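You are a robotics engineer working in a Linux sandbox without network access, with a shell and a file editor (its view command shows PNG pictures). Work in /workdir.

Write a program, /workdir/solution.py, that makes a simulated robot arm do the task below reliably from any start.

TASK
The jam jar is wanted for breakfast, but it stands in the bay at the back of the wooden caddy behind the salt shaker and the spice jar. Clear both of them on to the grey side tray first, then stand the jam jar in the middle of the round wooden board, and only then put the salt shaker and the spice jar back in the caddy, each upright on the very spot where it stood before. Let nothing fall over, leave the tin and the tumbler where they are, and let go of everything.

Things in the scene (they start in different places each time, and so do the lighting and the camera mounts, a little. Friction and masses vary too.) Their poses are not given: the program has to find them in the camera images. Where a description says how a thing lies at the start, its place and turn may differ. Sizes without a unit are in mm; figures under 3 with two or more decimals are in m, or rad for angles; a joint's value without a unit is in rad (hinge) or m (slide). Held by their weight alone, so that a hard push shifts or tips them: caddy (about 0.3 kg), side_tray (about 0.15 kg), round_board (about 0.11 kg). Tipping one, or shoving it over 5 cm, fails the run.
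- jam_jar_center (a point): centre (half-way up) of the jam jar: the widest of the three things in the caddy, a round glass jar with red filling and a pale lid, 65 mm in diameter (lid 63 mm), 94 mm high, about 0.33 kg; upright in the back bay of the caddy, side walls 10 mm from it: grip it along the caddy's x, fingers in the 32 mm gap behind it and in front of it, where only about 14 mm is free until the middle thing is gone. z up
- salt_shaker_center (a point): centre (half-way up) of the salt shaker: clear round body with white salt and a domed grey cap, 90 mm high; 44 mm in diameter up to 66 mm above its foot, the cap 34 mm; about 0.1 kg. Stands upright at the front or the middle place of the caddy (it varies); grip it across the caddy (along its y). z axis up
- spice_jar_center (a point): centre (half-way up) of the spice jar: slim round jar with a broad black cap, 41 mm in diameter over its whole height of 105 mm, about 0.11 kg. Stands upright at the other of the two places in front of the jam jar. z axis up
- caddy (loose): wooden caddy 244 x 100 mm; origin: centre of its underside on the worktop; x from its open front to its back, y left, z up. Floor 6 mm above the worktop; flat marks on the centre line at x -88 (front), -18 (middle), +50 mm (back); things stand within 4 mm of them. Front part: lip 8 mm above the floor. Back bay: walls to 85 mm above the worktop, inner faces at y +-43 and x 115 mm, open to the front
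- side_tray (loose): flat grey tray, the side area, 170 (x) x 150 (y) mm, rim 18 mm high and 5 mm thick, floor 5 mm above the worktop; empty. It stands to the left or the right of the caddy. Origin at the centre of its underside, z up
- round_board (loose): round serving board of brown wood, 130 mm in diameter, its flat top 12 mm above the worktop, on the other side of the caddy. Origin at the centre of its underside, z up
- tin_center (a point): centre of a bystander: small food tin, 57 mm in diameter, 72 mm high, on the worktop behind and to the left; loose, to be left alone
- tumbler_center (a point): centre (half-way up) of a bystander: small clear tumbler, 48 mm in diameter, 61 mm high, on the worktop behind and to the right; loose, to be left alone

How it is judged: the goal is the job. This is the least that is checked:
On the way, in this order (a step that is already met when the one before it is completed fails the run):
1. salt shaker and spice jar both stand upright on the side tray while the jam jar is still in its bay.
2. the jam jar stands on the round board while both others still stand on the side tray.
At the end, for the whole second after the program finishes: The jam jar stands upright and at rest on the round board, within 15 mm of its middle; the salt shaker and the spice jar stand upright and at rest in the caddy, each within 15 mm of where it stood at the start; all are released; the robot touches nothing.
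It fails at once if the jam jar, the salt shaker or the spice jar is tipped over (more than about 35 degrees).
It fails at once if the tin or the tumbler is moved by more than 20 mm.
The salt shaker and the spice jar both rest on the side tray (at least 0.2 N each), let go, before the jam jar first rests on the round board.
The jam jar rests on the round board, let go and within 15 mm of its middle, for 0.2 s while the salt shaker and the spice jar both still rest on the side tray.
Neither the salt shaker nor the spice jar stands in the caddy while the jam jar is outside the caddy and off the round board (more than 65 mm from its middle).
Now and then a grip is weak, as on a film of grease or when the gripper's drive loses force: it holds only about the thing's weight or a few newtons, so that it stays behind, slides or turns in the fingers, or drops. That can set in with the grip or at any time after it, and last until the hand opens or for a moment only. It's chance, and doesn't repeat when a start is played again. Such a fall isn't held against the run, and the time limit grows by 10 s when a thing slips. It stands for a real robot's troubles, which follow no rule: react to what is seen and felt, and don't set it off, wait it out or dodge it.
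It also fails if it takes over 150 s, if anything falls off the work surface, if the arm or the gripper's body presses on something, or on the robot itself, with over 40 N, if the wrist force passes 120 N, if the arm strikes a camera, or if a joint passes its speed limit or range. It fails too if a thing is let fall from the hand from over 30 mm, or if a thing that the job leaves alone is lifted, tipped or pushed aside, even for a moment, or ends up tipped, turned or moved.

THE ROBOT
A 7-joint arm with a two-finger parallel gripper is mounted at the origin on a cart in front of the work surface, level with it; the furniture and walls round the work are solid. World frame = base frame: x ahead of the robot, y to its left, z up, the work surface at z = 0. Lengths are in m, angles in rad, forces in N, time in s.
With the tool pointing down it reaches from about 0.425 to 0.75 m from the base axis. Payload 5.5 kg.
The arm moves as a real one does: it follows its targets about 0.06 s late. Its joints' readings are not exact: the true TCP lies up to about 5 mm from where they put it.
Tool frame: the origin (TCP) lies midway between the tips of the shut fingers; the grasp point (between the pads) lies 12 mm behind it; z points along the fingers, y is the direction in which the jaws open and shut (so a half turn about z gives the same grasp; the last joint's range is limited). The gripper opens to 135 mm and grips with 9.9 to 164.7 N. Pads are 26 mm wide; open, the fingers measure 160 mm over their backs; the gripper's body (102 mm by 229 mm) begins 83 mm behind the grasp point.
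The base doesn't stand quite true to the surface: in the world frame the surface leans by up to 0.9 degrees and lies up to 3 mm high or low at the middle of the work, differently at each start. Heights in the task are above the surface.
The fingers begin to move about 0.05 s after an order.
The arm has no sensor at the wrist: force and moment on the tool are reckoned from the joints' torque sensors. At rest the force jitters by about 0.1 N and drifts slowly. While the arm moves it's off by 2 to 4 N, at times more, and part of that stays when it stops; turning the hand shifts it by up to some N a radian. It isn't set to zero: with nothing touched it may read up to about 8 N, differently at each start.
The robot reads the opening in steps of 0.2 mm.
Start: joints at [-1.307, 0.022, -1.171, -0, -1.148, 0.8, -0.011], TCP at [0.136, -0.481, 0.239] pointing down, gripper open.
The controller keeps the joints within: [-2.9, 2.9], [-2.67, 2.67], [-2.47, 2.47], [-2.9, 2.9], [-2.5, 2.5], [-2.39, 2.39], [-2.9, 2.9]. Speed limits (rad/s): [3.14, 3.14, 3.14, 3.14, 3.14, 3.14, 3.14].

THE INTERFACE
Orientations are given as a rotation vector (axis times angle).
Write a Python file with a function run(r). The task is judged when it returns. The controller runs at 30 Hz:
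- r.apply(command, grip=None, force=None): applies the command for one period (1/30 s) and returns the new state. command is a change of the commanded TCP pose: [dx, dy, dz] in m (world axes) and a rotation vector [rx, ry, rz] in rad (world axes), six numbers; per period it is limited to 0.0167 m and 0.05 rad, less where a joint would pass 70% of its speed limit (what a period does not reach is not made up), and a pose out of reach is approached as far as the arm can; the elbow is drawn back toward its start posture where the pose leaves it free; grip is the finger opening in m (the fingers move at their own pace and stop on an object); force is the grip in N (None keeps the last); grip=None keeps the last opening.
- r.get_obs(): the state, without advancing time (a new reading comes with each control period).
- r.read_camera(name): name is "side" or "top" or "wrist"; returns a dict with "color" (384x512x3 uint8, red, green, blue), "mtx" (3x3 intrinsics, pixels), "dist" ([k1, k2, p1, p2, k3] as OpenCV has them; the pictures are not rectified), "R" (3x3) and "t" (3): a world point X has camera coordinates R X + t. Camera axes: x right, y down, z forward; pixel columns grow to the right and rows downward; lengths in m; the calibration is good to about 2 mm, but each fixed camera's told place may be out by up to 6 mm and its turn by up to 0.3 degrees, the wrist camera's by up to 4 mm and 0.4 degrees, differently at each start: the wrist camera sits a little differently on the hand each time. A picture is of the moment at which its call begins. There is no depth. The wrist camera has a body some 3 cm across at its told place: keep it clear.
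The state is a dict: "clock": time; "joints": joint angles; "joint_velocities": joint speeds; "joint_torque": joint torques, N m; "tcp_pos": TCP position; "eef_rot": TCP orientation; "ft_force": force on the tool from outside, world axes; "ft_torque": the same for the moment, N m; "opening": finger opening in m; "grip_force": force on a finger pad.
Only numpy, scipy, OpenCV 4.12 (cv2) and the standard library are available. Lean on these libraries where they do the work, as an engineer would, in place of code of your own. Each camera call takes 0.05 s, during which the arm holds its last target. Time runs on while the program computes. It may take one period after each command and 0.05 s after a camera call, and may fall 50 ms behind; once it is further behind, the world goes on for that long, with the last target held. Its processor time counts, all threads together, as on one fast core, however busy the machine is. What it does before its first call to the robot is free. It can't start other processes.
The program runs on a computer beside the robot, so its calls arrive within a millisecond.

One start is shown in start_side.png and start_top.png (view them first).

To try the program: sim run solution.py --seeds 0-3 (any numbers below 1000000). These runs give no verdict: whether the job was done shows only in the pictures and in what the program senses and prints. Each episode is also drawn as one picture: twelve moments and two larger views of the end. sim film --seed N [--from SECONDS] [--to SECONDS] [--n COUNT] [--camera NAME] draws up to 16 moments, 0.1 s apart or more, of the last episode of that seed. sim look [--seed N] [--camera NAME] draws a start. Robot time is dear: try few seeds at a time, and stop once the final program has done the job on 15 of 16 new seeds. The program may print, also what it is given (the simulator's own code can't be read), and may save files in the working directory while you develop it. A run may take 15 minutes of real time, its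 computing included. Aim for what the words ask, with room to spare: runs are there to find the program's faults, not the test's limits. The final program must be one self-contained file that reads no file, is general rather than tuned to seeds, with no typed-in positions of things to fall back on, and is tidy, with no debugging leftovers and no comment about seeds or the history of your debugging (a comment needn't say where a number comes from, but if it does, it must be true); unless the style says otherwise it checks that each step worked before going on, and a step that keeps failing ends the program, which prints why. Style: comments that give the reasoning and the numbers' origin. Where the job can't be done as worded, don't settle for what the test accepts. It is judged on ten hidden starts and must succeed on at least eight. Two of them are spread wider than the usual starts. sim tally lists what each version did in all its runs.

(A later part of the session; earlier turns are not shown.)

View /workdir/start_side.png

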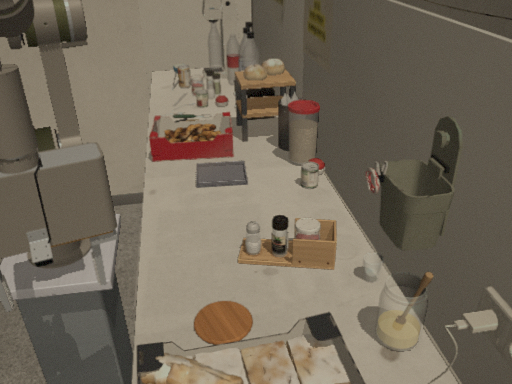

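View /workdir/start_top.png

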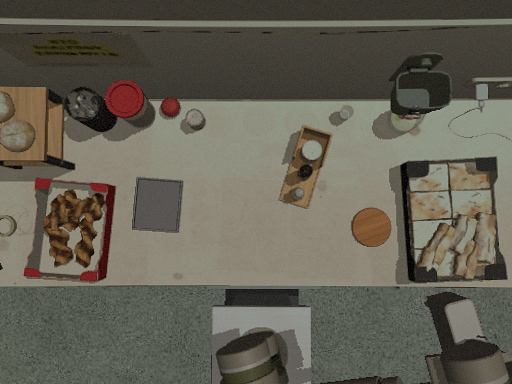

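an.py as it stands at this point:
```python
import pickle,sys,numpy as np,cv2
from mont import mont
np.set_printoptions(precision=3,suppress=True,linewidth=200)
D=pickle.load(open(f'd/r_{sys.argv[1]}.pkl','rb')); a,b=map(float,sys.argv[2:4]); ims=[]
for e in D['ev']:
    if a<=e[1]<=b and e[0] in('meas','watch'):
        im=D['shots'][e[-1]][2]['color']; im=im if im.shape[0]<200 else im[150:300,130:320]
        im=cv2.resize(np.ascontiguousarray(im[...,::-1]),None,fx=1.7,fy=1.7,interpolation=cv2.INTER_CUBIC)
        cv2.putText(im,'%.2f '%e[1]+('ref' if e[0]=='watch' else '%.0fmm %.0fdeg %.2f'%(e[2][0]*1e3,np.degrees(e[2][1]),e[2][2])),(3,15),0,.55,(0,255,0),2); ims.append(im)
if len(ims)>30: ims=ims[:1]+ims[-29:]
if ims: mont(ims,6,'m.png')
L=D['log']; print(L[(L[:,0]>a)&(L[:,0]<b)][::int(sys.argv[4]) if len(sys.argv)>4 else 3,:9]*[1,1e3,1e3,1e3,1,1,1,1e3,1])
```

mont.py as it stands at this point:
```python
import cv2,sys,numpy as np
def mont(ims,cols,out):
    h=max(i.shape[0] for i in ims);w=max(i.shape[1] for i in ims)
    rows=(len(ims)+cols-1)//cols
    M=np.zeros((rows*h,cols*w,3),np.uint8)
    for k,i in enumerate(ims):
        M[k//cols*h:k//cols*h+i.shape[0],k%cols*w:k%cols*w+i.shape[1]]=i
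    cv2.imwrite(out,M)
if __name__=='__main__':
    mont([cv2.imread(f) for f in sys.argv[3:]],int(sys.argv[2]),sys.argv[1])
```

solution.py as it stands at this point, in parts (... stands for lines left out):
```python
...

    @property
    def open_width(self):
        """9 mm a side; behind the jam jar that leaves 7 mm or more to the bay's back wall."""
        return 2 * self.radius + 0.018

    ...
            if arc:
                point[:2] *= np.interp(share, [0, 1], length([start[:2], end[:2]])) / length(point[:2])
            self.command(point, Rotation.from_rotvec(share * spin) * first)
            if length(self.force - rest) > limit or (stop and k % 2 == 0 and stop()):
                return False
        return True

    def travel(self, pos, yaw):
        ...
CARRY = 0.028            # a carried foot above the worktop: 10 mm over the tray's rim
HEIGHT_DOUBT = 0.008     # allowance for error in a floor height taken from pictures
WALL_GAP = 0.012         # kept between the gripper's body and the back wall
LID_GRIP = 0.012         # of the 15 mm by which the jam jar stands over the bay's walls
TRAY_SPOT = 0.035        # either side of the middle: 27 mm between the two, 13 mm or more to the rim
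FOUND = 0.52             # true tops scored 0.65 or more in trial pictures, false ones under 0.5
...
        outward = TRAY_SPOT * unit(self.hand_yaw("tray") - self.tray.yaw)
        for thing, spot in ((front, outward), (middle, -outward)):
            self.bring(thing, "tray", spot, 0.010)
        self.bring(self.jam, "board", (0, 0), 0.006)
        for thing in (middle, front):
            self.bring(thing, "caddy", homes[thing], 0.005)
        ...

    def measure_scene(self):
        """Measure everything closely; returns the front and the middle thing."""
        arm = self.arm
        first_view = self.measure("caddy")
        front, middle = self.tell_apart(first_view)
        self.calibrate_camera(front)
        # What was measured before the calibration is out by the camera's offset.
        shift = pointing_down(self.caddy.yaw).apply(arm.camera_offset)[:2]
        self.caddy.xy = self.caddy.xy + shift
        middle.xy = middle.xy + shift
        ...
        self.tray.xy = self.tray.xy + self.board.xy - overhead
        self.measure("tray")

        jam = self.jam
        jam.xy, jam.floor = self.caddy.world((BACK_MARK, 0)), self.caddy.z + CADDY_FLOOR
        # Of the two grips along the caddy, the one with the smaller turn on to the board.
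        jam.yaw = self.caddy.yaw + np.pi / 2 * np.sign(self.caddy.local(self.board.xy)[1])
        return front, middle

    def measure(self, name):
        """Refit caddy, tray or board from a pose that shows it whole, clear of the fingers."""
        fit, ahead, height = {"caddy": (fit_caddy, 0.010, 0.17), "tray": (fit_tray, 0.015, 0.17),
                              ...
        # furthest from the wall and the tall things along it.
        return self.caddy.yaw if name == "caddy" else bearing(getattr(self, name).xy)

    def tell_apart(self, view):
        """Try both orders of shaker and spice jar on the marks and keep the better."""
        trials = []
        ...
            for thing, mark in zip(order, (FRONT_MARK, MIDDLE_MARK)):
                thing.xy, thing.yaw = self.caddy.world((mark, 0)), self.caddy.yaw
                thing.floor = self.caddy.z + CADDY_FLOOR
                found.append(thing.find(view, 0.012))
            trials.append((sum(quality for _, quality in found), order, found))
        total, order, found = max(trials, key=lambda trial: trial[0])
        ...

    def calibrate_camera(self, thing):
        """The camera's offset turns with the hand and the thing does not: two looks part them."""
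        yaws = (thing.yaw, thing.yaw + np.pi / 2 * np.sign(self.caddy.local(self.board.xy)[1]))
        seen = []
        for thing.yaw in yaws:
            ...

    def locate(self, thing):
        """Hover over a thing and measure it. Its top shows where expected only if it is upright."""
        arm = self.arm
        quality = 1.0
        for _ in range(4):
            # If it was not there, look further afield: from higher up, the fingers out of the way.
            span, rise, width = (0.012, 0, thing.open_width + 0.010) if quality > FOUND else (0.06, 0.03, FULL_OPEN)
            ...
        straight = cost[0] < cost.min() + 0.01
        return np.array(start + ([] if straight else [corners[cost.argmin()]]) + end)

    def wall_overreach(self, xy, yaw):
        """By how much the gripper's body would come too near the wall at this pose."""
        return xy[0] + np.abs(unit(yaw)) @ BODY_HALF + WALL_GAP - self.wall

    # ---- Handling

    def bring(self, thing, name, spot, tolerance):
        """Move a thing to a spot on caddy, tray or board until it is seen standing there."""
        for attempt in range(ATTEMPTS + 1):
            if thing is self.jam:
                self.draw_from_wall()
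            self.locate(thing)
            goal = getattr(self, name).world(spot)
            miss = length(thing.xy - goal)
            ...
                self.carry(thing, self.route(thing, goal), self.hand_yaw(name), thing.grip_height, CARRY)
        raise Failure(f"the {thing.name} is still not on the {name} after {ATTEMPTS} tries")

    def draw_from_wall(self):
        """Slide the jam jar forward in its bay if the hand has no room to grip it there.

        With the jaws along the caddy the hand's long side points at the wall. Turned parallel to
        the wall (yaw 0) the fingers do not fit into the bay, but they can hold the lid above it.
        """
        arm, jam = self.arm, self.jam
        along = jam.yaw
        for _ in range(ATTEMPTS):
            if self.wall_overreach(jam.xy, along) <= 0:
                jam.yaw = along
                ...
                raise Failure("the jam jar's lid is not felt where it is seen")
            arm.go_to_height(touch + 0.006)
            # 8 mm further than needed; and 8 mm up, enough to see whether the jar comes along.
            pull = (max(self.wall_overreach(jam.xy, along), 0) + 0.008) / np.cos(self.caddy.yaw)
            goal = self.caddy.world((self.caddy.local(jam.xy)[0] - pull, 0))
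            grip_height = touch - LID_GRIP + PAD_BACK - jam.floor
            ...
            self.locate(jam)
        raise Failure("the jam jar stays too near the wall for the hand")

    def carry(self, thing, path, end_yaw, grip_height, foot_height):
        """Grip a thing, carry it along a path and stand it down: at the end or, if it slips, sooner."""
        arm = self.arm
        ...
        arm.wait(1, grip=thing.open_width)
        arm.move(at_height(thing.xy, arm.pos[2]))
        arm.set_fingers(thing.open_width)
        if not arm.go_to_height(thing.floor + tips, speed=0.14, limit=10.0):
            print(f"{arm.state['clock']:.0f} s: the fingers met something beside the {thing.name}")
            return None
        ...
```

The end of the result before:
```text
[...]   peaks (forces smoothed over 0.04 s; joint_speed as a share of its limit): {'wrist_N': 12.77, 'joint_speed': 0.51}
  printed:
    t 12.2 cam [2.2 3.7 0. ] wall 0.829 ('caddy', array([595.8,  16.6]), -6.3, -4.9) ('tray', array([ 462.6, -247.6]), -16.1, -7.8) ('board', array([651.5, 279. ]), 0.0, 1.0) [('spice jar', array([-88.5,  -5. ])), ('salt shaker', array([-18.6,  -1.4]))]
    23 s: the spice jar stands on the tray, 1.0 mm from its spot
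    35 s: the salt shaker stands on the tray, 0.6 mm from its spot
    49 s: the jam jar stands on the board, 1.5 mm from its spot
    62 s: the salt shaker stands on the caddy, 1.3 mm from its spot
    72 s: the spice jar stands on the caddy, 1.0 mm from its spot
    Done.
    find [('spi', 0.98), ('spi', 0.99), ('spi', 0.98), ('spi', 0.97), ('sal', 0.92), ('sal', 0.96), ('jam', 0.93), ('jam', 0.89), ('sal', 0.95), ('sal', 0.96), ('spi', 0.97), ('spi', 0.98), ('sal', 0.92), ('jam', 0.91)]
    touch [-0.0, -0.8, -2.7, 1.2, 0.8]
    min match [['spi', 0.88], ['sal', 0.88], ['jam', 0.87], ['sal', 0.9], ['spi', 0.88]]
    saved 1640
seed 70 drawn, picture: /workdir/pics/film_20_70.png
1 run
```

```bash
cd /workdir; python3 an.py 727 37.5 41 2 | cut -c1-80; python3 - <<'E'
import pickle,cv2
from mont import mont
D=pickle.load(open('d/r_727.pkl','rb'))
E=[e for e in D['ev'] if e[0]=='find']; print(*E[:4],*E[-3:],sep='\n')
mont([D['shots'][i][2]['color'][...,::-1] for i in [0,1]+[e[-1] for e in E[-3:]]],3,'m.png')
E
```

View /workdir/m.png

View /workdir/pics/film_18_62.png

```text
[[ 37.517 561.197 123.767 150.21    1.23    2.393   1.748  96.642   0.   ]
 [ 37.583 568.173 123.022 143.611   2.432   0.907  -0.153  93.81    0.   ]
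 [ 37.65  572.952 122.22  137.893   2.813   2.34    0.903  93.279   0.   ]
 [ 37.717 574.854 121.681 134.042   3.242   1.841   0.303  93.102   0.   ]
 [ 37.783 574.939 121.557 132.972   3.712   2.346   0.468  92.925   0.   ]
 [ 37.85  574.887 121.524 132.719   4.211   1.962   1.644  92.925   0.   ]
 [ 37.917 574.939 121.551 132.551   3.809   1.838   1.658  92.925   0.   ]
 [ 38.033 574.89  121.522 132.213   3.579   1.929   1.162  92.217   0.   ]
 [ 38.1   574.776 121.326 131.755   3.25    0.843   1.119  85.845   0.   ]
 [ 38.167 574.688 120.941 131.353   2.971   2.221   1.503  83.721   0.   ]
 [ 38.233 574.718 120.88  131.274   3.2     2.664   1.626  83.19    0.   ]
 [ 38.3   574.768 120.91  131.234   2.993   2.613   1.769  83.013   0.   ]
 [ 38.367 574.895 120.872 131.176   3.      2.266   2.345  83.013   0.   ]
 [ 38.433 574.64  120.83  129.527   2.095   2.964   1.53   83.013   0.   ]
 [ 38.5   574.452 120.746 125.953   1.945   2.075   1.821  83.013   0.   ]
 [ 38.567 574.759 120.815 120.891   2.385   0.878   1.94   83.013   0.   ]
 [ 38.633 575.078 120.832 114.612   2.87    1.63    1.793  83.013   0.   ]
 [ 38.7   575.142 120.859 106.562   2.694   0.956   1.706  83.013   0.   ]
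 [ 38.767 574.979 120.841  97.551   2.12    0.882   1.114  83.013   0.   ]
 [ 38.833 574.829 120.804  88.235   1.704   1.172   0.878  83.013   0.   ]
 [ 38.9   579.089 120.943  83.772  -1.354 -16.663  81.846  83.013  40.482]
 [ 38.967 583.309 120.923  83.319   2.125 -15.504  62.022  83.013  30.572]
 [ 39.033 583.424 120.893  83.299   0.988 -13.25   61.369  83.013  30.412]
 [ 39.1   583.403 120.858  83.283   0.623 -13.075  61.456  83.013  30.458]
 [ 39.167 583.405 120.84   83.259   0.502 -12.879  61.476  83.013  30.441]
 [ 39.233 583.159 120.977  83.812   1.288  -2.634  13.395  83.013   6.867]]
('find', 4.2583, 'salt shaker', 0.44568169116973877, array([0.003 , 0.0085]), 1)
('find', 4.2583, 'spice jar', 0.24569837749004364, array([-0.00525,  0.004  ]), 1)
('find', 4.2583, 'spice jar', 0.9941127300262451, array([-0.000125,  0.003   ]), 1)
('find', 4.2583, 'salt shaker', 0.9381773471832275, array([ 0.0042, -0.0012]), 1)
('find', 36.25, 'jam jar', 0.4739089906215668, array([ 0.013375, -0.006875]), 92)
('find', 36.9667, 'jam jar', 0.9778095483779907, array([ 0.02    , -0.005375]), 93)
('find', 37.9167, 'jam jar', 0.977064847946167, array([-0.00025, -0.001  ]), 94)
```

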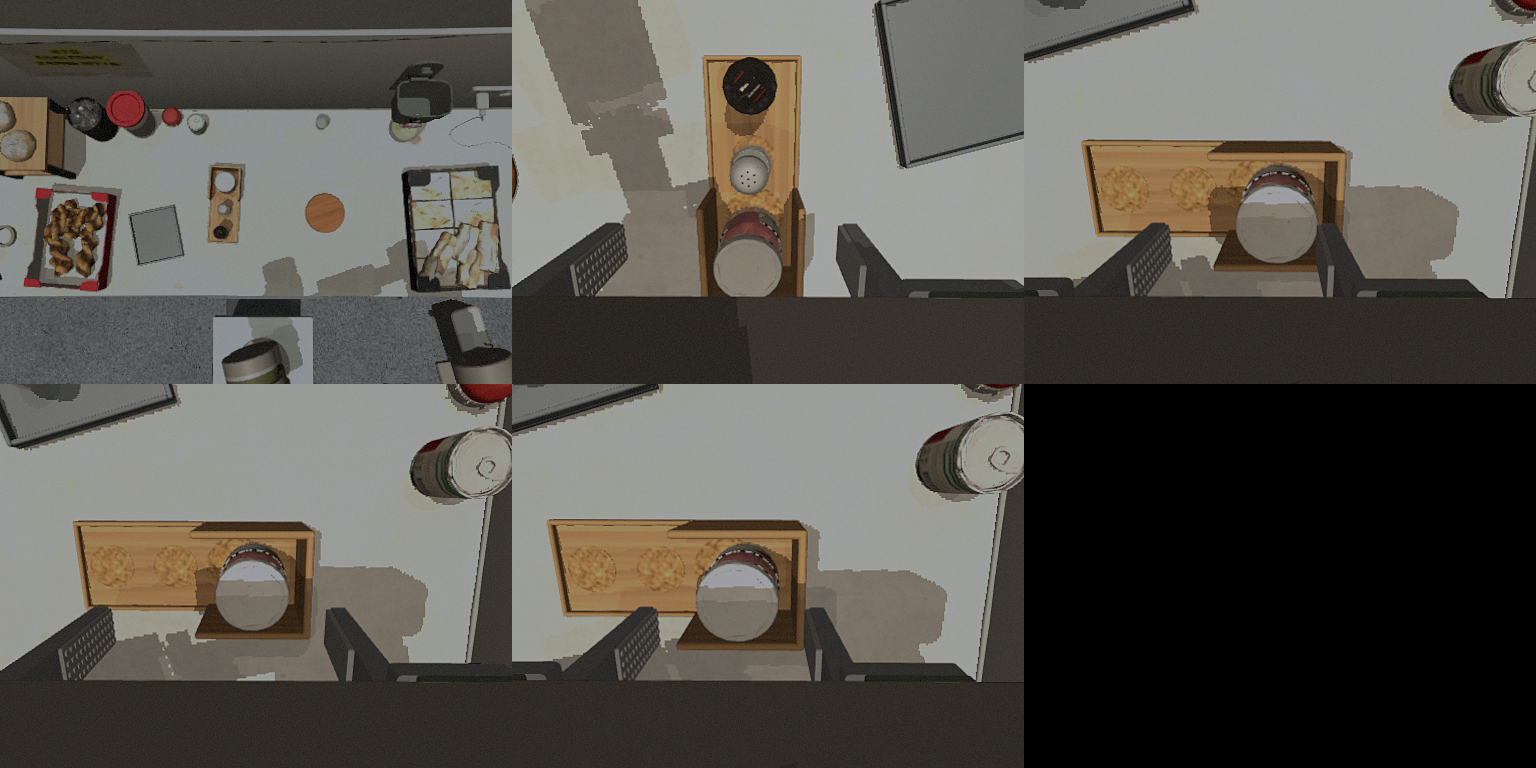

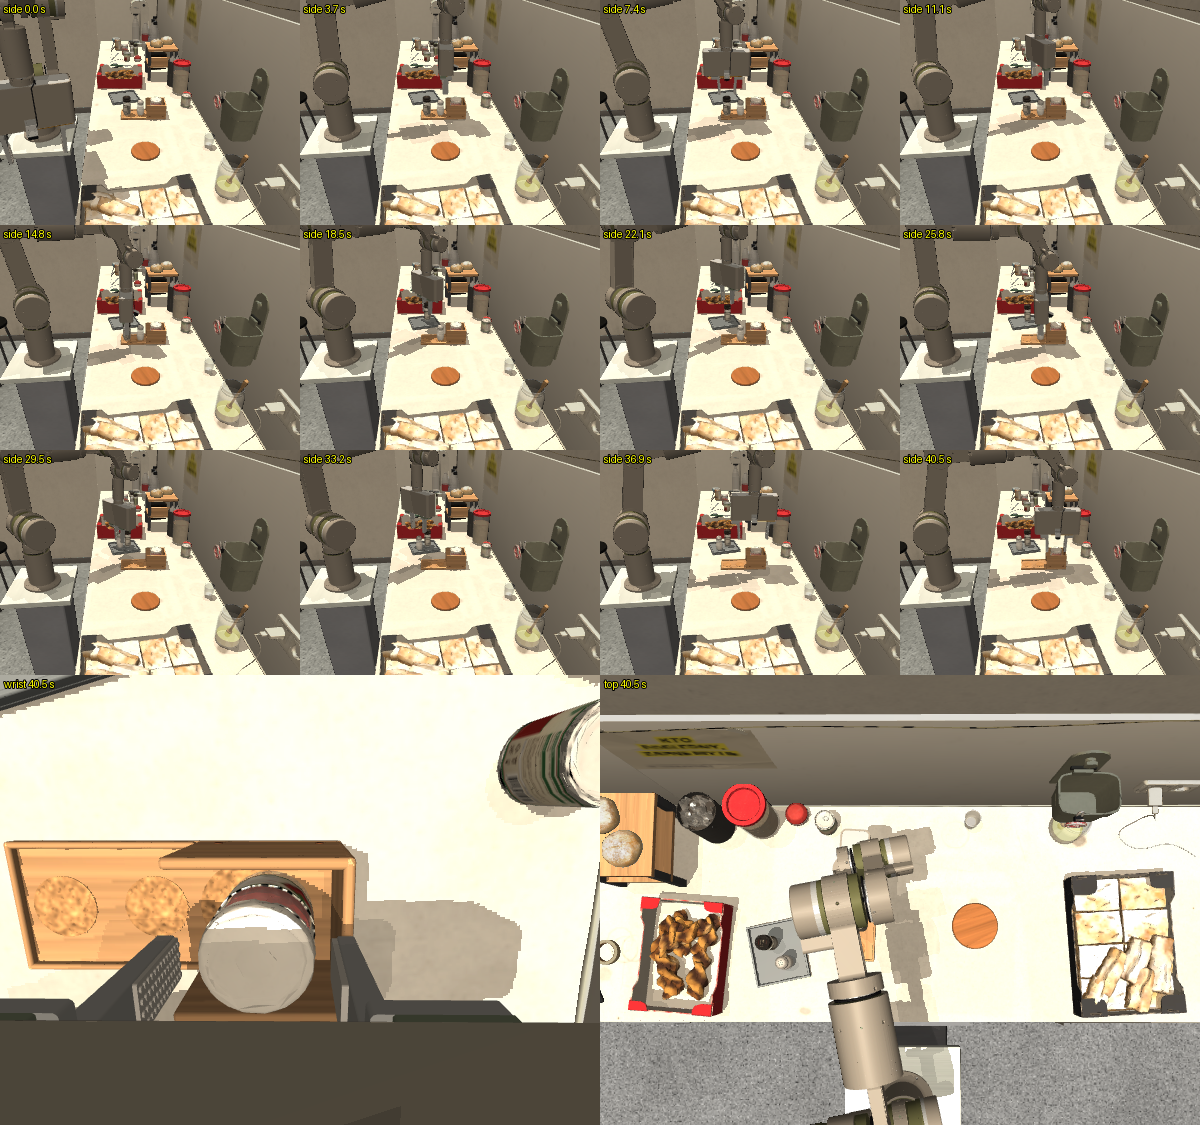

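```bash
cd /workdir; python3 - <<'E'
s=open('solution.py').read()
def rep(a,b):
    global s
    assert s.count(a)==1,a
    s=s.replace(a,b)
a=s.index("    def draw_from_wall("); b=s.index("    def carry(")
s=s[:a]+'''    def make_room_for_jam(self):
        """Draw the jam jar forward in its bay if the hand has no room to grip it where it stands.

        With the jaws along the caddy one finger goes behind the jar and the hand's long side
        points at the room's wall. Turned parallel to that wall (yaw 0) the fingers do not fit
        into the bay, but they can hold the lid, which stands above it.
        """
        arm, jam, caddy = self.arm, self.jam, self.caddy
        jam.xy, jam.floor, jam.yaw = caddy.world((BACK_MARK, 0)), caddy.z + CADDY_FLOOR, 0.0
        along = self.yaw_along_caddy()
        for _ in range(ATTEMPTS):
            self.locate(jam)
            x = self.caddy.local(jam.xy)[0]
            body_end = jam.xy[0] + np.abs(unit(along)) @ BODY_HALF
            finger_back = x + jam.open_width / 2 + FINGER
            lack = max((body_end + WALL_GAP - self.wall) / np.cos(caddy.yaw),
                       finger_back + FINGER_GAP - CADDY_INNER[0])
            if lack <= 0:
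                jam.yaw = along
                return
            # The grip has 3 mm to spare over the bay's walls, so the lid's height is felt for,
            # within the floor's doubt plus 4 mm for the camera's place along the hand.
            top, doubt = jam.floor + jam.height, HEIGHT_DOUBT + 0.004
            arm.set_fingers(0.02)
            arm.move(at_height(jam.xy, top + doubt), speed=0.1, limit=10.0)
            touch = arm.feel_down(top - doubt)
            if touch is None:
                raise Failure("the jam jar's lid is not felt where it is seen")
            arm.go_to_height(touch + 0.006)
            # 8 mm further than needed; and 8 mm up, enough to see whether the jar comes along.
            path = np.array([jam.xy, self.caddy.world((x - lack - 0.008, 0))])
            self.carry(jam, path, 0.0, touch - LID_GRIP + PAD_BACK - jam.floor, CADDY_FLOOR + 0.008)
        raise Failure("the jam jar stays too far back for the hand")

'''+s[b:]
a=s.index("    def wall_overreach("); b=s.index("    # ---- Handling")
s=s[:a]+s[b:]
rep('''            if thing is self.jam:
                self.draw_from_wall()
''','')
rep('''        self.bring(self.jam, "board"''','''        self.make_room_for_jam()
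        self.bring(self.jam, "board"''')
rep('''
        jam = self.jam
        jam.xy, jam.floor = self.caddy.world((BACK_MARK, 0)), self.caddy.z + CADDY_FLOOR
        # Of the two grips along the caddy, the one with the smaller turn on to the board.
        jam.yaw = self.caddy.yaw + np.pi / 2 * np.sign(self.caddy.local(self.board.xy)[1])
        return front, middle
''','''
        # The jam jar is half hidden for now; its mark will do until the way to it is clear.
        self.jam.xy, self.jam.floor = self.caddy.world((BACK_MARK, 0)), self.caddy.z + CADDY_FLOOR
        return front, middle
''')
rep('''        arm, jam, caddy = self.arm, self.jam, self.caddy
        jam.xy, jam.floor, jam.yaw = caddy.world((BACK_MARK, 0)), caddy.z + CADDY_FLOOR, 0.0
        along = self.yaw_along_caddy()
''','''        arm, jam = self.arm, self.jam
        jam.yaw, along = 0.0, self.yaw_along_caddy()
''')
rep("np.cos(caddy.yaw)","np.cos(self.caddy.yaw)")
rep('''    def tell_apart(''','''    def yaw_along_caddy(self):
        """Of the two turns with the jaws along the caddy, the one nearer to that over the board."""
        return self.caddy.yaw + np.pi / 2 * np.sign(self.caddy.local(self.board.xy)[1])

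    def tell_apart(''')
rep("yaws = (thing.yaw, thing.yaw + np.pi / 2 * np.sign(self.caddy.local(self.board.xy)[1]))","yaws = (thing.yaw, self.yaw_along_caddy())")
rep("thing.find(view, 0.012))","thing.find(view, 0.024))")
rep("LID_GRIP = ","FINGER_GAP = 0.005       # kept between a finger and the back of the bay\nLID_GRIP = ")
rep('''"""9 mm a side; behind the jam jar that leaves 7 mm or more to the bay's back wall."""''','''"""9 mm a side, which about halves the room that a finger leaves behind the jam jar."""''')
rep('''            if length(self.force - rest) > limit or (stop and k % 2 == 0 and stop()):
                return False
''','''            if length(self.force - rest) > limit:
                # The target has run ahead into whatever was met: take it back to the hand.
                self.command(np.array(self.state["tcp_pos"]), self.rot)
                self.wait(4)
                return False
            if stop and k % 2 == 0 and stop():
                return False
''')
rep("thing.floor + tips, speed=0.14","thing.floor + tips, speed=0.1")
rep('''        arm = self.arm
        first_view = self.measure("caddy")
        front, middle = self.tell_apart(first_view)
''','''        front, middle = self.tell_apart(self.measure("caddy"))
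''')
rep("pointing_down(self.caddy.yaw).apply(arm.camera_offset)","pointing_down(self.caddy.yaw).apply(self.arm.camera_offset)")
open('solution.py','w').write(s)
E
cat solution.py rec.py > dev.py; for s in 62 60; do sim run dev.py --seeds $s; done
```

```bash
cd /workdir; sed -n '345,1000p' solution.py
```

```text
seed 62: ran (85.88 s, 1.14 s of it while the program computed)
  peaks (forces smoothed over 0.04 s; joint_speed as a share of its limit): {'wrist_N': 15.89, 'joint_speed': 0.61}
  printed:
    t 12.4 cam [4.2 1.1 0. ] wall 0.830 ('caddy', array([504.4, 130.3]), -2.8, -3.4) ('tray', array([405.8, 349.9]), 12.2, -7.0) ('board', array([ 484.3, -197. ]), 0.0, 4.0) [('spice jar', array([-87. ,   2.2])), ('salt shaker', array([-13.3,  -1. ]))]
    23 s: the spice jar stands on the tray, 1.0 mm from its spot
    34 s: the salt shaker stands on the tray, 0.9 mm from its spot
    59 s: the jam jar stands on the board, 1.6 mm from its spot
    71 s: the salt shaker stands on the caddy, 0.9 mm from its spot
    82 s: the spice jar stands on the caddy, 0.3 mm from its spot
    Done.
    find [('spi', 0.99), ('spi', 1.0), ('spi', 0.99), ('spi', 0.99), ('sal', 0.97), ('sal', 0.96), ('jam', 0.38), ('jam', 0.91), ('jam', 0.93), ('jam', 0.9), ('jam', 0.97), ('jam', 0.85), ('sal', 0.96), ('sal', 0.98), ('spi', 0.99), ('spi', 0.99), ('sal', 0.96), ('jam', 0.84)]
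    touch [-0.3, -0.1, 7.0, -5.5, -3.1, -0.6, -0.1]
    min match [['spi', 0.85], ['sal', 0.79], ['jam', 0.92], ['jam', 0.82], ['sal', 0.87], ['spi', 0.84]]
    saved 727
seed 62 drawn, picture: /workdir/pics/film_21_62.png
1 run
seed 60: ran (83.08 s, 1.01 s of it while the program computed)
  peaks (forces smoothed over 0.04 s; joint_speed as a share of its limit): {'wrist_N': 16.66, 'joint_speed': 0.58}
  printed:
    t 12.2 cam [-0.9 -2.6  0. ] wall 0.827 ('caddy', array([505.6, -29.5]), 40.9, -4.5) ('tray', array([ 389.9, -332.7]), 16.0, -3.6) ('board', array([334.5, 265.3]), 0.0, -2.0) [('spice jar', array([-87.3,  -1.6])), ('salt shaker', array([-17.7,  -3.5]))]
    24 s: the spice jar stands on the tray, 1.2 mm from its spot
    37 s: the salt shaker stands on the tray, 0.6 mm from its spot
    55 s: the jam jar stands on the board, 1.9 mm from its spot
    68 s: the salt shaker stands on the caddy, 0.6 mm from its spot
    79 s: the spice jar stands on the caddy, 1.2 mm from its spot
    Done.
    find [('spi', 0.99), ('spi', 1.0), ('spi', 0.99), ('spi', 0.99), ('sal', 0.96), ('sal', 0.98), ('jam', 0.96), ('jam', 0.97), ('jam', 0.8), ('sal', 0.95), ('sal', 0.97), ('spi', 0.99), ('spi', 0.99), ('sal', 0.96), ('jam', 0.79)]
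    touch [-1.4, -1.5, -1.9, 2.2, 2.3]
    min match [['spi', 0.83], ['sal', 0.82], ['jam', 0.91], ['sal', 0.82], ['spi', 0.84]]
    saved 1171
seed 60 drawn, picture: /workdir/pics/film_22_60.png
1 run
```

```text
        between = turn(np.vstack([ring / 2, turn(ring, np.pi / 6)]), rows[:, 2:])
        dark, clear = (np.tanh(view.sample(specks, at_height(rows[:, None, :2] + p, top - 0.0005)) / 0.3).mean(1)
                       for p in (holes, between))
        return dark - clear

    best, quality = search(score, [*xy, 0], (span, span, 0.42), (0.0008, 0.0008, 0.21))
    return best[:2], quality


@dataclass(eq=False)
class Thing:
    name: str
    radius: float
    height: float
    grip_height: float   # above the foot: over the centre of mass, so that it hangs upright
    force: float         # many times what its weight needs at a friction of 0.5
    finder: Callable     # finds its top in a wrist picture
    profile: tuple       # (radius, height) corners of its side and top, for the grip watch
    xy: np.ndarray = None
    floor: float = 0.0   # height of its foot
    yaw: float = 0.0     # a turn of the hand at which the fingers have room round it

    @property
    def swept(self):
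        """Radius that holds the thing and the fingers on it."""
        return np.hypot(self.radius + FINGER, PAD_HALF)

    @property
    def open_width(self):
        """9 mm a side, which about halves the room that a finger leaves behind the jam jar."""
        return 2 * self.radius + 0.018

    def find(self, view, span):
        return self.finder(view, self.xy, self.floor + self.height, span)


def make_things():
    # The shaker's taper and dome are judged by eye from wrist pictures.
    salt = Thing("salt shaker", 0.022, 0.090, 0.052, 25, find_holes,
                 ((0.020, 0.028), (0.019, 0.045), (0.017, 0.071), (0.017, 0.079), (0.013, 0.086),
                  (0.007, 0.0895), (0, 0.090)))
    spice = Thing("spice jar", 0.0205, 0.105, 0.062, 25, find_black_cap,
                  ((0.0205, 0.012), (0.0205, 0.105), (0.005, 0.105)))
    jam = Thing("jam jar", 0.0325, 0.094, 0.057, 45, find_jam_jar,
                ((0.0325, 0.025), (0.0325, 0.075), (0.0315, 0.094), (0.010, 0.094)))
    return salt, spice, jam


class GripWatch:
    """Tells from the wrist camera how far a held thing has slid or turned in the fingers.

    The force reading cannot: in motion it errs by more than the things weigh. The camera rides
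    on the hand, so a well-held thing keeps its place in the picture. Its markings at the moment
    of gripping are correlated with where they would show after each slide and each turn about
    the line between the pads.
    """

    def __init__(self, view, thing, foot, grasp_point, jaw_axis):
        profile = np.array(thing.profile)
        run = np.r_[0, np.cumsum(length(np.diff(profile, axis=0)))]
        radius, height = (np.interp(np.arange(0, run[-1], 0.001), run, column) for column in profile.T)
        # Only the side that faces the camera, away from the outline and its changing background.
        facing = unit(bearing(view.eye[:2] - foot[:2]) + np.linspace(-0.75, 0.55, 13))
        skin = foot + at_height(radius[:, None, None] * facing, height[:, None]).reshape(-1, 3)
        skin = skin[view.pixels(skin)[:, 1] < HIDDEN_ROW] - grasp_point

        self.moves = grid(np.arange(-4, 20) * 0.002, np.radians(np.arange(-24, 25, 3))).reshape(-1, 2)
        turns = Rotation.from_rotvec(self.moves[:, 1:] * jaw_axis).as_matrix()
        slid = skin - self.moves[:, None, :1] * [0, 0, 1]
        self.pixels = view.pixels(grasp_point + slid @ turns.transpose(0, 2, 1))
        self.unmoved = length(self.moves).argmin()
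        self.reference = self.markings(view)[self.unmoved]

    def markings(self, view):
        # Fine detail only, and clipped, so that a shadow sweeping over the thing weighs little.
        fine, coarse = (cv2.GaussianBlur(view.grey, (0, 0), sigma) for sigma in (0.8, 3))
        detail = np.tanh((fine - coarse) / 0.1)
        rows = cv2.remap(detail, self.pixels, None, cv2.INTER_LINEAR)
        rows -= rows.mean(1, keepdims=True)
        return rows / (length(rows)[:, None] + 1e-6)

    def measure(self, view):
        """Slide down, turn, and how well that explains the picture (1 at best)."""
        match = self.markings(view) @ self.reference
        # A move has to fit clearly better than no move.
        best = match.argmax() if match.max() > match[self.unmoved] + 0.1 else self.unmoved
        return *self.moves[best], match[best]


# ======================================================================== motion

def pointing_down(yaw):
    """At yaw 0 the jaws lie along the world's y and the camera is on the robot's side."""
    return Rotation.from_euler("yz", [np.pi, yaw])


class Arm:
    """Smooth moves to absolute poses; keeps the commanded pose, which the robot does not report."""

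    def __init__(self, robot):
        self.robot = robot
        self.state = robot.get_obs()
        self.adopt_measured_pose()
        self.camera_offset = np.zeros(3)            # true less told place, in the tool frame

    def adopt_measured_pose(self):
        self.pos = np.array(self.state["tcp_pos"])
        self.rot = Rotation.from_rotvec(self.state["eef_rot"])

    @property
    def force(self):
        return np.array(self.state["ft_force"])

    @property
    def yaw(self):
        return bearing(self.rot.apply([-1, 0, 0]))

    def command(self, pos, rot, **fingers):
        self.state = self.robot.apply(np.r_[pos - self.pos, (rot * self.rot.inv()).as_rotvec()], **fingers)
        self.pos, self.rot = pos, rot

    def wait(self, periods, **fingers):
        for _ in range(periods):
            self.command(self.pos, self.rot, **fingers)

    def look(self):
        return View(self.robot.read_camera("wrist"), self.rot.apply(self.camera_offset))

    def move(self, pos, rot=None, speed=0.3, limit=20.0, stop=None, arc=False):
        """Ease to a pose. False if cut short by a change of force over `limit` or by stop().

        stop() is asked every second period. With `arc` the hand swings round the base, where a
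        straight line might pass inside the arm's reach.
        """
        start, end, first = self.pos, np.array(pos, float), self.rot
        spin = ((first if rot is None else rot) * first.inv()).as_rotvec()
        distance = length(end - start)
        # The cubic ease peaks at 1.5 times its mean speed and at an acceleration of 6 d / T^2.
        # 1.2 rad/s and 1.2 m/s^2 keep it inside what the controller passes on.
        duration = max(1.5 * distance / speed, 1.5 * length(spin) / 1.2, np.sqrt(6 * distance / 1.2), PERIOD)
        count, rest = int(np.ceil(duration / PERIOD)), self.force
        for k in range(1, count + 1):
            share = (k / count) ** 2 * (3 - 2 * k / count)
            point = start + share * (end - start)
            if arc:
                point[:2] *= np.interp(share, [0, 1], length([start[:2], end[:2]])) / length(point[:2])
            self.command(point, Rotation.from_rotvec(share * spin) * first)
            if length(self.force - rest) > limit:
                # The target has run ahead into whatever was met: take it back to the hand.
                self.command(np.array(self.state["tcp_pos"]), self.rot)
                self.wait(4)
                return False
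            if stop and k % 2 == 0 and stop():
                return False
        return True

    def travel(self, pos, yaw):
        """Take the empty hand to a pose above everything and come to rest there."""
        rot = pointing_down(yaw)
        for _ in range(3):
            if not self.move(pos, rot, speed=0.38, limit=25.0, arc=True):
                raise Failure("the hand met something on its way")
            self.wait(7)                            # about four times the arm's lag
            missed = Rotation.from_rotvec(self.state["eef_rot"]) * rot.inv()
            if length(self.state["tcp_pos"] - self.pos) < 0.003 and missed.magnitude() < 0.015:
                return
            self.adopt_measured_pose()              # the controller dropped part of the move
        raise Failure(f"the arm cannot reach {np.round(pos, 3)}")

    def go_to_height(self, z, **options):
        return self.move(at_height(self.pos[:2], z), **options)

    def feel_down(self, lowest):
        """Creep down until something pushes back; the height of the touch, or None."""
        self.wait(4)
        recent = [self.force[2]] * 10
        while self.pos[2] > lowest:
            self.command(self.pos - [0, 0, 0.012 * PERIOD], self.rot)
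            # The reading errs by up to 4 N in motion. A hard touch passes 5 N within a third of
            # a second; a soft one is caught at 7 N over the start.
            if self.force[2] > min(min(recent[-10:]) + 5.0, recent[0] + 7.0):
                touch = self.state["tcp_pos"][2]
                # The arm lags, so its target is already too deep: ease off until the push is gone.
                for _ in range(8):
                    self.command(self.pos + [0, 0, 0.0004], self.rot)
                    if self.force[2] < recent[0] + 4.0:
                        break
                return touch
            recent.append(self.force[2])
        return None

    def set_fingers(self, width, force=None):
        """Move the fingers and wait until they stand still, at the width or on something."""
        self.wait(4, grip=width, force=force)       # they start late
        for _ in range(45):
            before = self.state["opening"]
            self.wait(2)
            if abs(self.state["opening"] - before) < 0.0005:
                break
        return self.state["opening"]


# ======================================================================== the job

HOVER = 0.135            # fingertips above the worktop: 24 mm over the tallest thing
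CARRY = 0.028            # a carried foot above the worktop: 10 mm over the tray's rim
HEIGHT_DOUBT = 0.008     # allowance for error in a floor height taken from pictures
WALL_GAP = 0.012         # kept between the gripper's body and the back wall
FINGER_GAP = 0.005       # kept between a finger and the back of the bay
LID_GRIP = 0.012         # of the 15 mm by which the jam jar stands over the bay's walls
TRAY_SPOT = 0.035        # either side of the middle: 27 mm between the two, 13 mm or more to the rim
FOUND = 0.52             # true tops scored 0.65 or more in trial pictures, false ones under 0.5
SLIDE_LIMIT, TILT_LIMIT = 0.003, 0.08    # in the fingers: between one and two steps of the grip watch
GOOD_MATCH = 0.4         # well-held things matched by 0.5 or more in trial pictures
ATTEMPTS = 5


class Job:
    def __init__(self, robot):
        self.arm = Arm(robot)
        self.salt, self.spice, self.jam = self.things = make_things()
        self.caddy, self.tray, self.board, self.wall = survey(View(robot.read_camera("top")))

    def run(self):
        front, middle = self.measure_scene()
        homes = {thing: self.caddy.local(thing.xy) for thing in (front, middle)}
        # On the tray they stand one behind the other, clear of the jaws. The first out stands
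        # further off and is the last back, so neither ever hides the one in the fingers.
        outward = TRAY_SPOT * unit(self.hand_yaw("tray") - self.tray.yaw)
        for thing, spot in ((front, outward), (middle, -outward)):
            self.bring(thing, "tray", spot, 0.010)
        self.make_room_for_jam()
        self.bring(self.jam, "board", (0, 0), 0.006)
        for thing in (middle, front):
            self.bring(thing, "caddy", homes[thing], 0.005)
        for thing, goal in ((middle, self.caddy.world(homes[middle])), (self.jam, self.board.xy)):
            self.locate(thing)
            if length(thing.xy - goal) > 0.012:
                raise Failure(f"the {thing.name} has moved since it was put down")

    # ---- Measuring

    def measure_scene(self):
        """Measure everything closely; returns the front and the middle thing."""
        front, middle = self.tell_apart(self.measure("caddy"))
        self.calibrate_camera(front)
        # What was measured before the calibration is out by the camera's offset.
        shift = pointing_down(self.caddy.yaw).apply(self.arm.camera_offset)[:2]
        self.caddy.xy = self.caddy.xy + shift
        middle.xy = middle.xy + shift

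        overhead = self.board.xy
        self.measure("board")
        # The flat board, seen by both cameras, gives the overhead camera's error.
        self.wall += (self.board.xy - overhead)[0]
        self.tray.xy = self.tray.xy + self.board.xy - overhead
        self.measure("tray")

        # The jam jar is half hidden for now; its mark will do until the way to it is clear.
        self.jam.xy, self.jam.floor = self.caddy.world((BACK_MARK, 0)), self.caddy.z + CADDY_FLOOR
        return front, middle

    def measure(self, name):
        """Refit caddy, tray or board from a pose that shows it whole, clear of the fingers."""
        fit, ahead, height = {"caddy": (fit_caddy, 0.010, 0.17), "tray": (fit_tray, 0.015, 0.17),
                              "board": (fit_board, 0.0, 0.15)}[name]
        guess, yaw = getattr(self, name), self.hand_yaw(name)
        self.arm.wait(1, grip=FULL_OPEN)
        self.arm.travel(at_height(guess.xy + ahead * unit(yaw), height), yaw)
        view = self.arm.look()
        setattr(self, name, fit(view, guess))
        return view

    def measure_again(self, name):
        """A thing on it may hide too much of its outline; the last measure then has to do."""
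        try:
            self.measure(name)
        except Failure as failure:
            print(f"Keeping the earlier measure: {failure}.")

    def hand_yaw(self, name):
        # Over tray and board the hand's long side lies across the line of reach, which keeps it
        # furthest from the wall and the tall things along it.
        return self.caddy.yaw if name == "caddy" else bearing(getattr(self, name).xy)

    def yaw_along_caddy(self):
        """Of the two turns with the jaws along the caddy, the one nearer to that over the board."""
        return self.caddy.yaw + np.pi / 2 * np.sign(self.caddy.local(self.board.xy)[1])

    def tell_apart(self, view):
        """Try both orders of shaker and spice jar on the marks and keep the better."""
        trials = []
        for order in ((self.salt, self.spice), (self.spice, self.salt)):
            found = []
            for thing, mark in zip(order, (FRONT_MARK, MIDDLE_MARK)):
                thing.xy, thing.yaw = self.caddy.world((mark, 0)), self.caddy.yaw
                thing.floor = self.caddy.z + CADDY_FLOOR
                found.append(thing.find(view, 0.024))
            trials.append((sum(quality for _, quality in found), order, found))
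        total, order, found = max(trials, key=lambda trial: trial[0])
        if total < 2 * FOUND:
            raise Failure("cannot tell the salt shaker from the spice jar")
        for thing, (xy, _) in zip(order, found):
            thing.xy = xy
        return order

    def calibrate_camera(self, thing):
        """The camera's offset turns with the hand and the thing does not: two looks part them."""
< truncated lines 309-316 >
...gth(offset) > 0.012:
            raise Failure("two looks at the same thing disagree by more than the camera's mount can explain")
        self.arm.camera_offset[:2] = offset
        thing.xy, thing.yaw = seen[0] + first @ offset, yaws[0]

    def locate(self, thing):
        """Hover over a thing and measure it. Its top shows where expected only if it is upright."""
        arm = self.arm
        quality = 1.0
        for _ in range(4):
            # If it was not there, look further afield: from higher up, the fingers out of the way.
            span, rise, width = (0.012, 0, thing.open_width + 0.010) if quality > FOUND else (0.06, 0.03, FULL_OPEN)
            arm.wait(1, grip=width)
            arm.travel(at_height(thing.xy, self.level(thing.xy) + HOVER + rise), thing.yaw)
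            xy, quality = thing.find(arm.look(), span)
            if quality > FOUND:
                thing.xy = xy
                if not rise and length(xy - arm.pos[:2]) < 0.008:   # else a finger may hide part of it
                    return
                if rise:
                    thing.floor = self.floor_at(xy)
        raise Failure(f"the {thing.name} is not seen standing where it should (score {quality:.2f})")

    # ---- The lie of the land

    def level(self, xy):
        """Height of the leaning worktop, blended from the three places where it was measured."""
        poses = (self.caddy, self.tray, self.board)
        return np.average([pose.z for pose in poses],
                          weights=[(length(xy - pose.xy) + 0.01) ** -3 for pose in poses])

    def outlines(self, xy):
        """Signed distances to the outer edges of caddy, tray and board."""
        return {"caddy": box_distance(self.caddy.local(xy), CADDY_HALF),
                "tray": box_distance(self.tray.local(xy), TRAY_HALF),
                "board": length(xy - self.board.xy) - BOARD_RADIUS}

    def floor_at(self, xy):
        floors = {"caddy": CADDY_FLOOR, "tray": TRAY_FLOOR, "board": BOARD_TOP}
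        for name, distance in self.outlines(xy).items():
            if distance < 0:
                return getattr(self, name).z + floors[name]
        return self.level(xy)

    def flat_radius(self, xy):
        """How far the surface round each point is free of rims and edges."""
        edges = [*self.outlines(xy).values(), box_distance(self.caddy.local(xy), CADDY_INNER),
                 box_distance(self.tray.local(xy), TRAY_INNER)]
        return np.abs(edges).min(0)

    def route(self, thing, goal):
        """Corners of a low path round the bay and the other things."""
        def lane(xy):
            # Near the bay the only way in or out is along the caddy.
            x, y = self.caddy.local(xy)
            mouth = BAY_FRONT - thing.swept - 0.02
            return [self.caddy.world((mouth, 0))] if abs(y) < CADDY_INNER[1] and x > mouth else []

        start, end = [thing.xy, *lane(thing.xy)], [*lane(goal), goal]
        a, b = start[-1], end[0]
        # One corner in between is enough: take the one with the least length plus crowding.
        corners = (a + b) / 2 + grid(*[np.arange(-20, 21) * 0.01] * 2).reshape(-1, 2)
        # Tin and tumbler stand at the back, so the path goes no further back than its ends.
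        corners = corners[(corners[:, 0] <= max(a[0], b[0])) & (length(corners) > NEAREST_REACH)]
        corners = np.vstack([(a + b) / 2, corners])
        bay_half = ((CADDY_HALF[0] - BAY_FRONT) / 2, CADDY_HALF[1])
        cost = 0
        for tip in (a, b):
            points = np.linspace(tip, corners, 25)
            gaps = [box_distance(self.caddy.local(points) - (BAY_FRONT + bay_half[0], 0), bay_half)]
            # The things are passed 10 mm closer than the bay: in the caddy they stand that close.
            gaps += [length(points - other.xy) - other.radius + 0.010
                     for other in self.things if other is not thing]
            crowding = np.maximum(1 - (np.min(gaps, axis=0) - thing.swept) / 0.025, 0)
            cost = cost + length(corners - tip) * (1 + 30 * (crowding ** 2).mean(0))
        straight = cost[0] < cost.min() + 0.01
        return np.array(start + ([] if straight else [corners[cost.argmin()]]) + end)

    # ---- Handling

    def bring(self, thing, name, spot, tolerance):
        """Move a thing to a spot on caddy, tray or board until it is seen standing there."""
        for attempt in range(ATTEMPTS + 1):
            self.locate(thing)
            goal = getattr(self, name).world(spot)
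            miss = length(thing.xy - goal)
            if miss < tolerance:
                print(f"{self.arm.state['clock']:.0f} s: the {thing.name} stands on the {name}, "
                      f"{1000 * miss:.1f} mm from its spot")
                return
            if attempt < ATTEMPTS:
                self.carry(thing, self.route(thing, goal), self.hand_yaw(name), thing.grip_height, CARRY)
        raise Failure(f"the {thing.name} is still not on the {name} after {ATTEMPTS} tries")

    def make_room_for_jam(self):
        """Draw the jam jar forward in its bay if the hand has no room to grip it where it stands.

        With the jaws along the caddy one finger goes behind the jar and the hand's long side
        points at the room's wall. Turned parallel to that wall (yaw 0) the fingers do not fit
        into the bay, but they can hold the lid, which stands above it.
        """
        arm, jam = self.arm, self.jam
        jam.yaw, along = 0.0, self.yaw_along_caddy()
        for _ in range(ATTEMPTS):
            self.locate(jam)
            x = self.caddy.local(jam.xy)[0]
            body_end = jam.xy[0] + np.abs(unit(along)) @ BODY_HALF
            finger_back = x + jam.open_width / 2 + FINGER
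            lack = max((body_end + WALL_GAP - self.wall) / np.cos(self.caddy.yaw),
                       finger_back + FINGER_GAP - CADDY_INNER[0])
            if lack <= 0:
                jam.yaw = along
                return
            # The grip has 3 mm to spare over the bay's walls, so the lid's height is felt for,
            # within the floor's doubt plus 4 mm for the camera's place along the hand.
            top, doubt = jam.floor + jam.height, HEIGHT_DOUBT + 0.004
            arm.set_fingers(0.02)
            arm.move(at_height(jam.xy, top + doubt), speed=0.1, limit=10.0)
            touch = arm.feel_down(top - doubt)
            if touch is None:
                raise Failure("the jam jar's lid is not felt where it is seen")
            arm.go_to_height(touch + 0.006)
            # 8 mm further than needed; and 8 mm up, enough to see whether the jar comes along.
            path = np.array([jam.xy, self.caddy.world((x - lack - 0.008, 0))])
            self.carry(jam, path, 0.0, touch - LID_GRIP + PAD_BACK - jam.floor, CADDY_FLOOR + 0.008)
        raise Failure("the jam jar stays too far back for the hand")

    def carry(self, thing, path, end_yaw, grip_height, foot_height):
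        """Grip a thing, carry it along a path and stand it down: at the end or, if it slips, sooner."""
        arm = self.arm
        tips = grip_height - PAD_BACK               # the TCP above the foot
        watch = self.grip(thing, tips)
        dragged = False
        if watch is not None:
            width = arm.state["opening"]

            def slipping():
                slide, tilt, match = watch.measure(arm.look())
                lost = arm.state["grip_force"] < 0.5 * thing.force or arm.state["opening"] < width - 0.002
                return lost or slide > SLIDE_LIMIT or abs(tilt) > TILT_LIMIT or match < GOOD_MATCH / 2

            # Lift, then follow the path; the hand turns only on the longest leg, out in the open.
            longest = length(np.diff(path, axis=0)).argmax() + 1
            for leg, xy in enumerate(path):
                rot = pointing_down(end_yaw if leg >= longest else thing.yaw)
                target = at_height(xy, self.level(xy) + foot_height + tips)
                if not arm.move(target, rot, speed=0.19, limit=15.0, stop=slipping) or slipping():
                    print(f"{arm.state['clock']:.0f} s: the {thing.name} slipped or met something")
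                    self.retreat(thing, path, leg, watch)
                    dragged = leg > 0
                    break
            self.stand_down(thing, tips, watch)
        if arm.set_fingers(thing.open_width) < thing.open_width - 0.004:
            raise Failure(f"the fingers do not open from the {thing.name}")
        if not arm.go_to_height(self.level(thing.xy) + HOVER, speed=0.2, limit=35.0):
            raise Failure(f"the hand is caught over the {thing.name}")
        # Caddy, tray and board are light enough for a sunken foot to have shifted them unfelt.
        for name, distance in self.outlines(thing.xy).items():
            if dragged and distance < thing.radius + 0.02:
                self.measure_again(name)

    def grip(self, thing, tips):
        """Close the fingers round a thing; its GripWatch, or None if the grip is not as expected."""
        arm = self.arm
        arm.wait(1, grip=thing.open_width)
        arm.move(at_height(thing.xy, arm.pos[2]))
        arm.set_fingers(thing.open_width)
        if not arm.go_to_height(thing.floor + tips, speed=0.1, limit=10.0):
            print(f"{arm.state['clock']:.0f} s: the fingers met something beside the {thing.name}")
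            return None
        arm.wait(2)
        width = arm.set_fingers(0.0, thing.force)
        arm.wait(3)
        # The shaker tapers: the fingers close to about 38 mm on it, 6 mm under its full width.
        if not -0.011 < width - 2 * thing.radius < 0.004:
            print(f"{arm.state['clock']:.0f} s: the fingers closed to {1000 * width:.0f} mm on the {thing.name}")
            return None
        return GripWatch(arm.look(), thing, at_height(thing.xy, thing.floor),
                         arm.pos + [0, 0, PAD_BACK], arm.rot.apply([0, 1, 0]))

    def retreat(self, thing, path, leg, watch):
        """After a slip, get the thing over a place where it can stand."""
        arm = self.arm
        arm.wait(4, force=2 * thing.force)          # squeeze while the arm comes to rest
        if leg == 0 or self.flat_radius(arm.pos[:2]) > thing.radius + 0.003:
            return
        # It is over a rim and may be resting on it. Try to raise it by what it has slid.
        slide, sunk = watch.measure(arm.look())[0], False
        if slide > SLIDE_LIMIT:
            def stays_behind():
                return watch.measure(arm.look())[0] > slide + SLIDE_LIMIT

            before = arm.pos[2]
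            sunk = not arm.go_to_height(before + slide, speed=0.04, stop=stays_behind) or stays_behind()
            if sunk:
                # It will have to be slid along; held by its top alone it would tip on the way.
                arm.feel_down(before - slide)
                arm.go_to_height(arm.pos[2] + 0.003)        # so that it does not press on the rim
        for xy in self.way_to_flat(thing, path, leg, sunk):
            arm.move(at_height(xy, arm.pos[2]), speed=0.05, limit=15.0)

    def way_to_flat(self, thing, path, leg, sunk):
        """Corners of the shortest safe way along the path to a flat place."""
        options = []
        for onward, rest in ((False, path[:leg][::-1]), (True, path[leg:])):
            corners = np.array([self.arm.pos[:2], *rest])
            run = np.r_[0, np.cumsum(length(np.diff(corners, axis=0)))]
            along = np.linspace(0, run[-1], int(run[-1] / 0.001) + 2)
            points = np.stack([np.interp(along, run, column) for column in corners.T], -1)
            margin = self.flat_radius(points) - thing.radius
            fits = margin > 0.007
            fits[-1] = True                         # both ends of a path are places to stand
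            if sunk:
                # It may be down between two rims; then the middle of the gap must do.
                fits |= (margin > 0) & (margin >= maximum_filter1d(margin, 21))
            k = fits.argmax()
            # The way back is known to be free. Onward is only for a foot that is already most of
            # the way off a rim: towards one, a sunken foot would push the tray or the caddy along.
            if not onward or margin[:k + 1].min() > max(margin[0] - 0.001, -0.012):
                options.append((along[k], [*corners[1:][run[1:] < along[k]], points[k]]))
        return min(options, key=lambda option: option[0])[1]

    def set_upright(self, tips, watch):
        """If the thing has turned in the fingers, turn the hand back about the thing's foot.

        That rights it whether the pads hold it or not.
        """
        arm = self.arm
        slide, tilt, match = watch.measure(arm.look())
        if abs(tilt) > TILT_LIMIT and match > GOOD_MATCH:
            back = Rotation.from_rotvec(-tilt * arm.rot.apply([0, 1, 0]))
            foot = arm.pos + [0, 0, PAD_BACK] - back.inv().apply([0, 0, tips + PAD_BACK + slide])
            arm.move(foot + back.apply(arm.pos - foot), back * arm.rot, speed=0.04, limit=15.0)

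    def lower(self, thing, tips, watch):
        """Lower the held thing until it stands; returns how far over the floor its foot ended."""
        arm = self.arm
        thing.xy = (arm.pos - arm.rot.apply([0, 0, PAD_BACK]))[:2]
        thing.floor = self.floor_at(thing.xy)
        seated = thing.floor + tips
        slide, _, match = watch.measure(arm.look())
        if match > GOOD_MATCH and arm.pos[2] > seated + slide + HEIGHT_DOUBT:
            arm.go_to_height(seated + slide + HEIGHT_DOUBT, speed=0.06, limit=7.0)
        # A weak grip yields without a felt touch; by the lowest height the thing stands anyway.
        # In the bay the floor is the one it came from, and the fingers may be just over the walls.
        in_bay = self.outlines(thing.xy)["caddy"] < 0 and self.caddy.local(thing.xy)[0] > BAY_FRONT - PAD_HALF
        arm.feel_down(seated - (0.0015 if in_bay else HEIGHT_DOUBT))
        return arm.pos[2] - seated - watch.measure(arm.look())[0]

    def stand_down(self, thing, tips, watch):
        """Stand the held thing on the floor under the hand, clear of any rim."""
        arm = self.arm
        thing.yaw = arm.yaw
        self.set_upright(tips, watch)
        for _ in range(3):
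            # The lowest rim is 8 mm high; well away from rims, a high foot is only a measuring error.
            if self.lower(thing, tips, watch) < 0.0065 or self.flat_radius(thing.xy) > thing.radius + 0.025:
                return
            print(f"{arm.state['clock']:.0f} s: the {thing.name} seems to rest on a rim")
            steps = 0.008 * unit(np.arange(16) * np.pi / 8)
            away = steps[self.flat_radius(thing.xy + steps).argmax()]
            arm.go_to_height(arm.pos[2] + 0.003)
            arm.move(arm.pos + [*away, 0], speed=0.04, limit=15.0)
        self.lower(thing, tips, watch)


def run(r):
    try:
        Job(r).run()
        print("Done.")
    except Failure as failure:
        print(f"Stopped: {failure}.")
```

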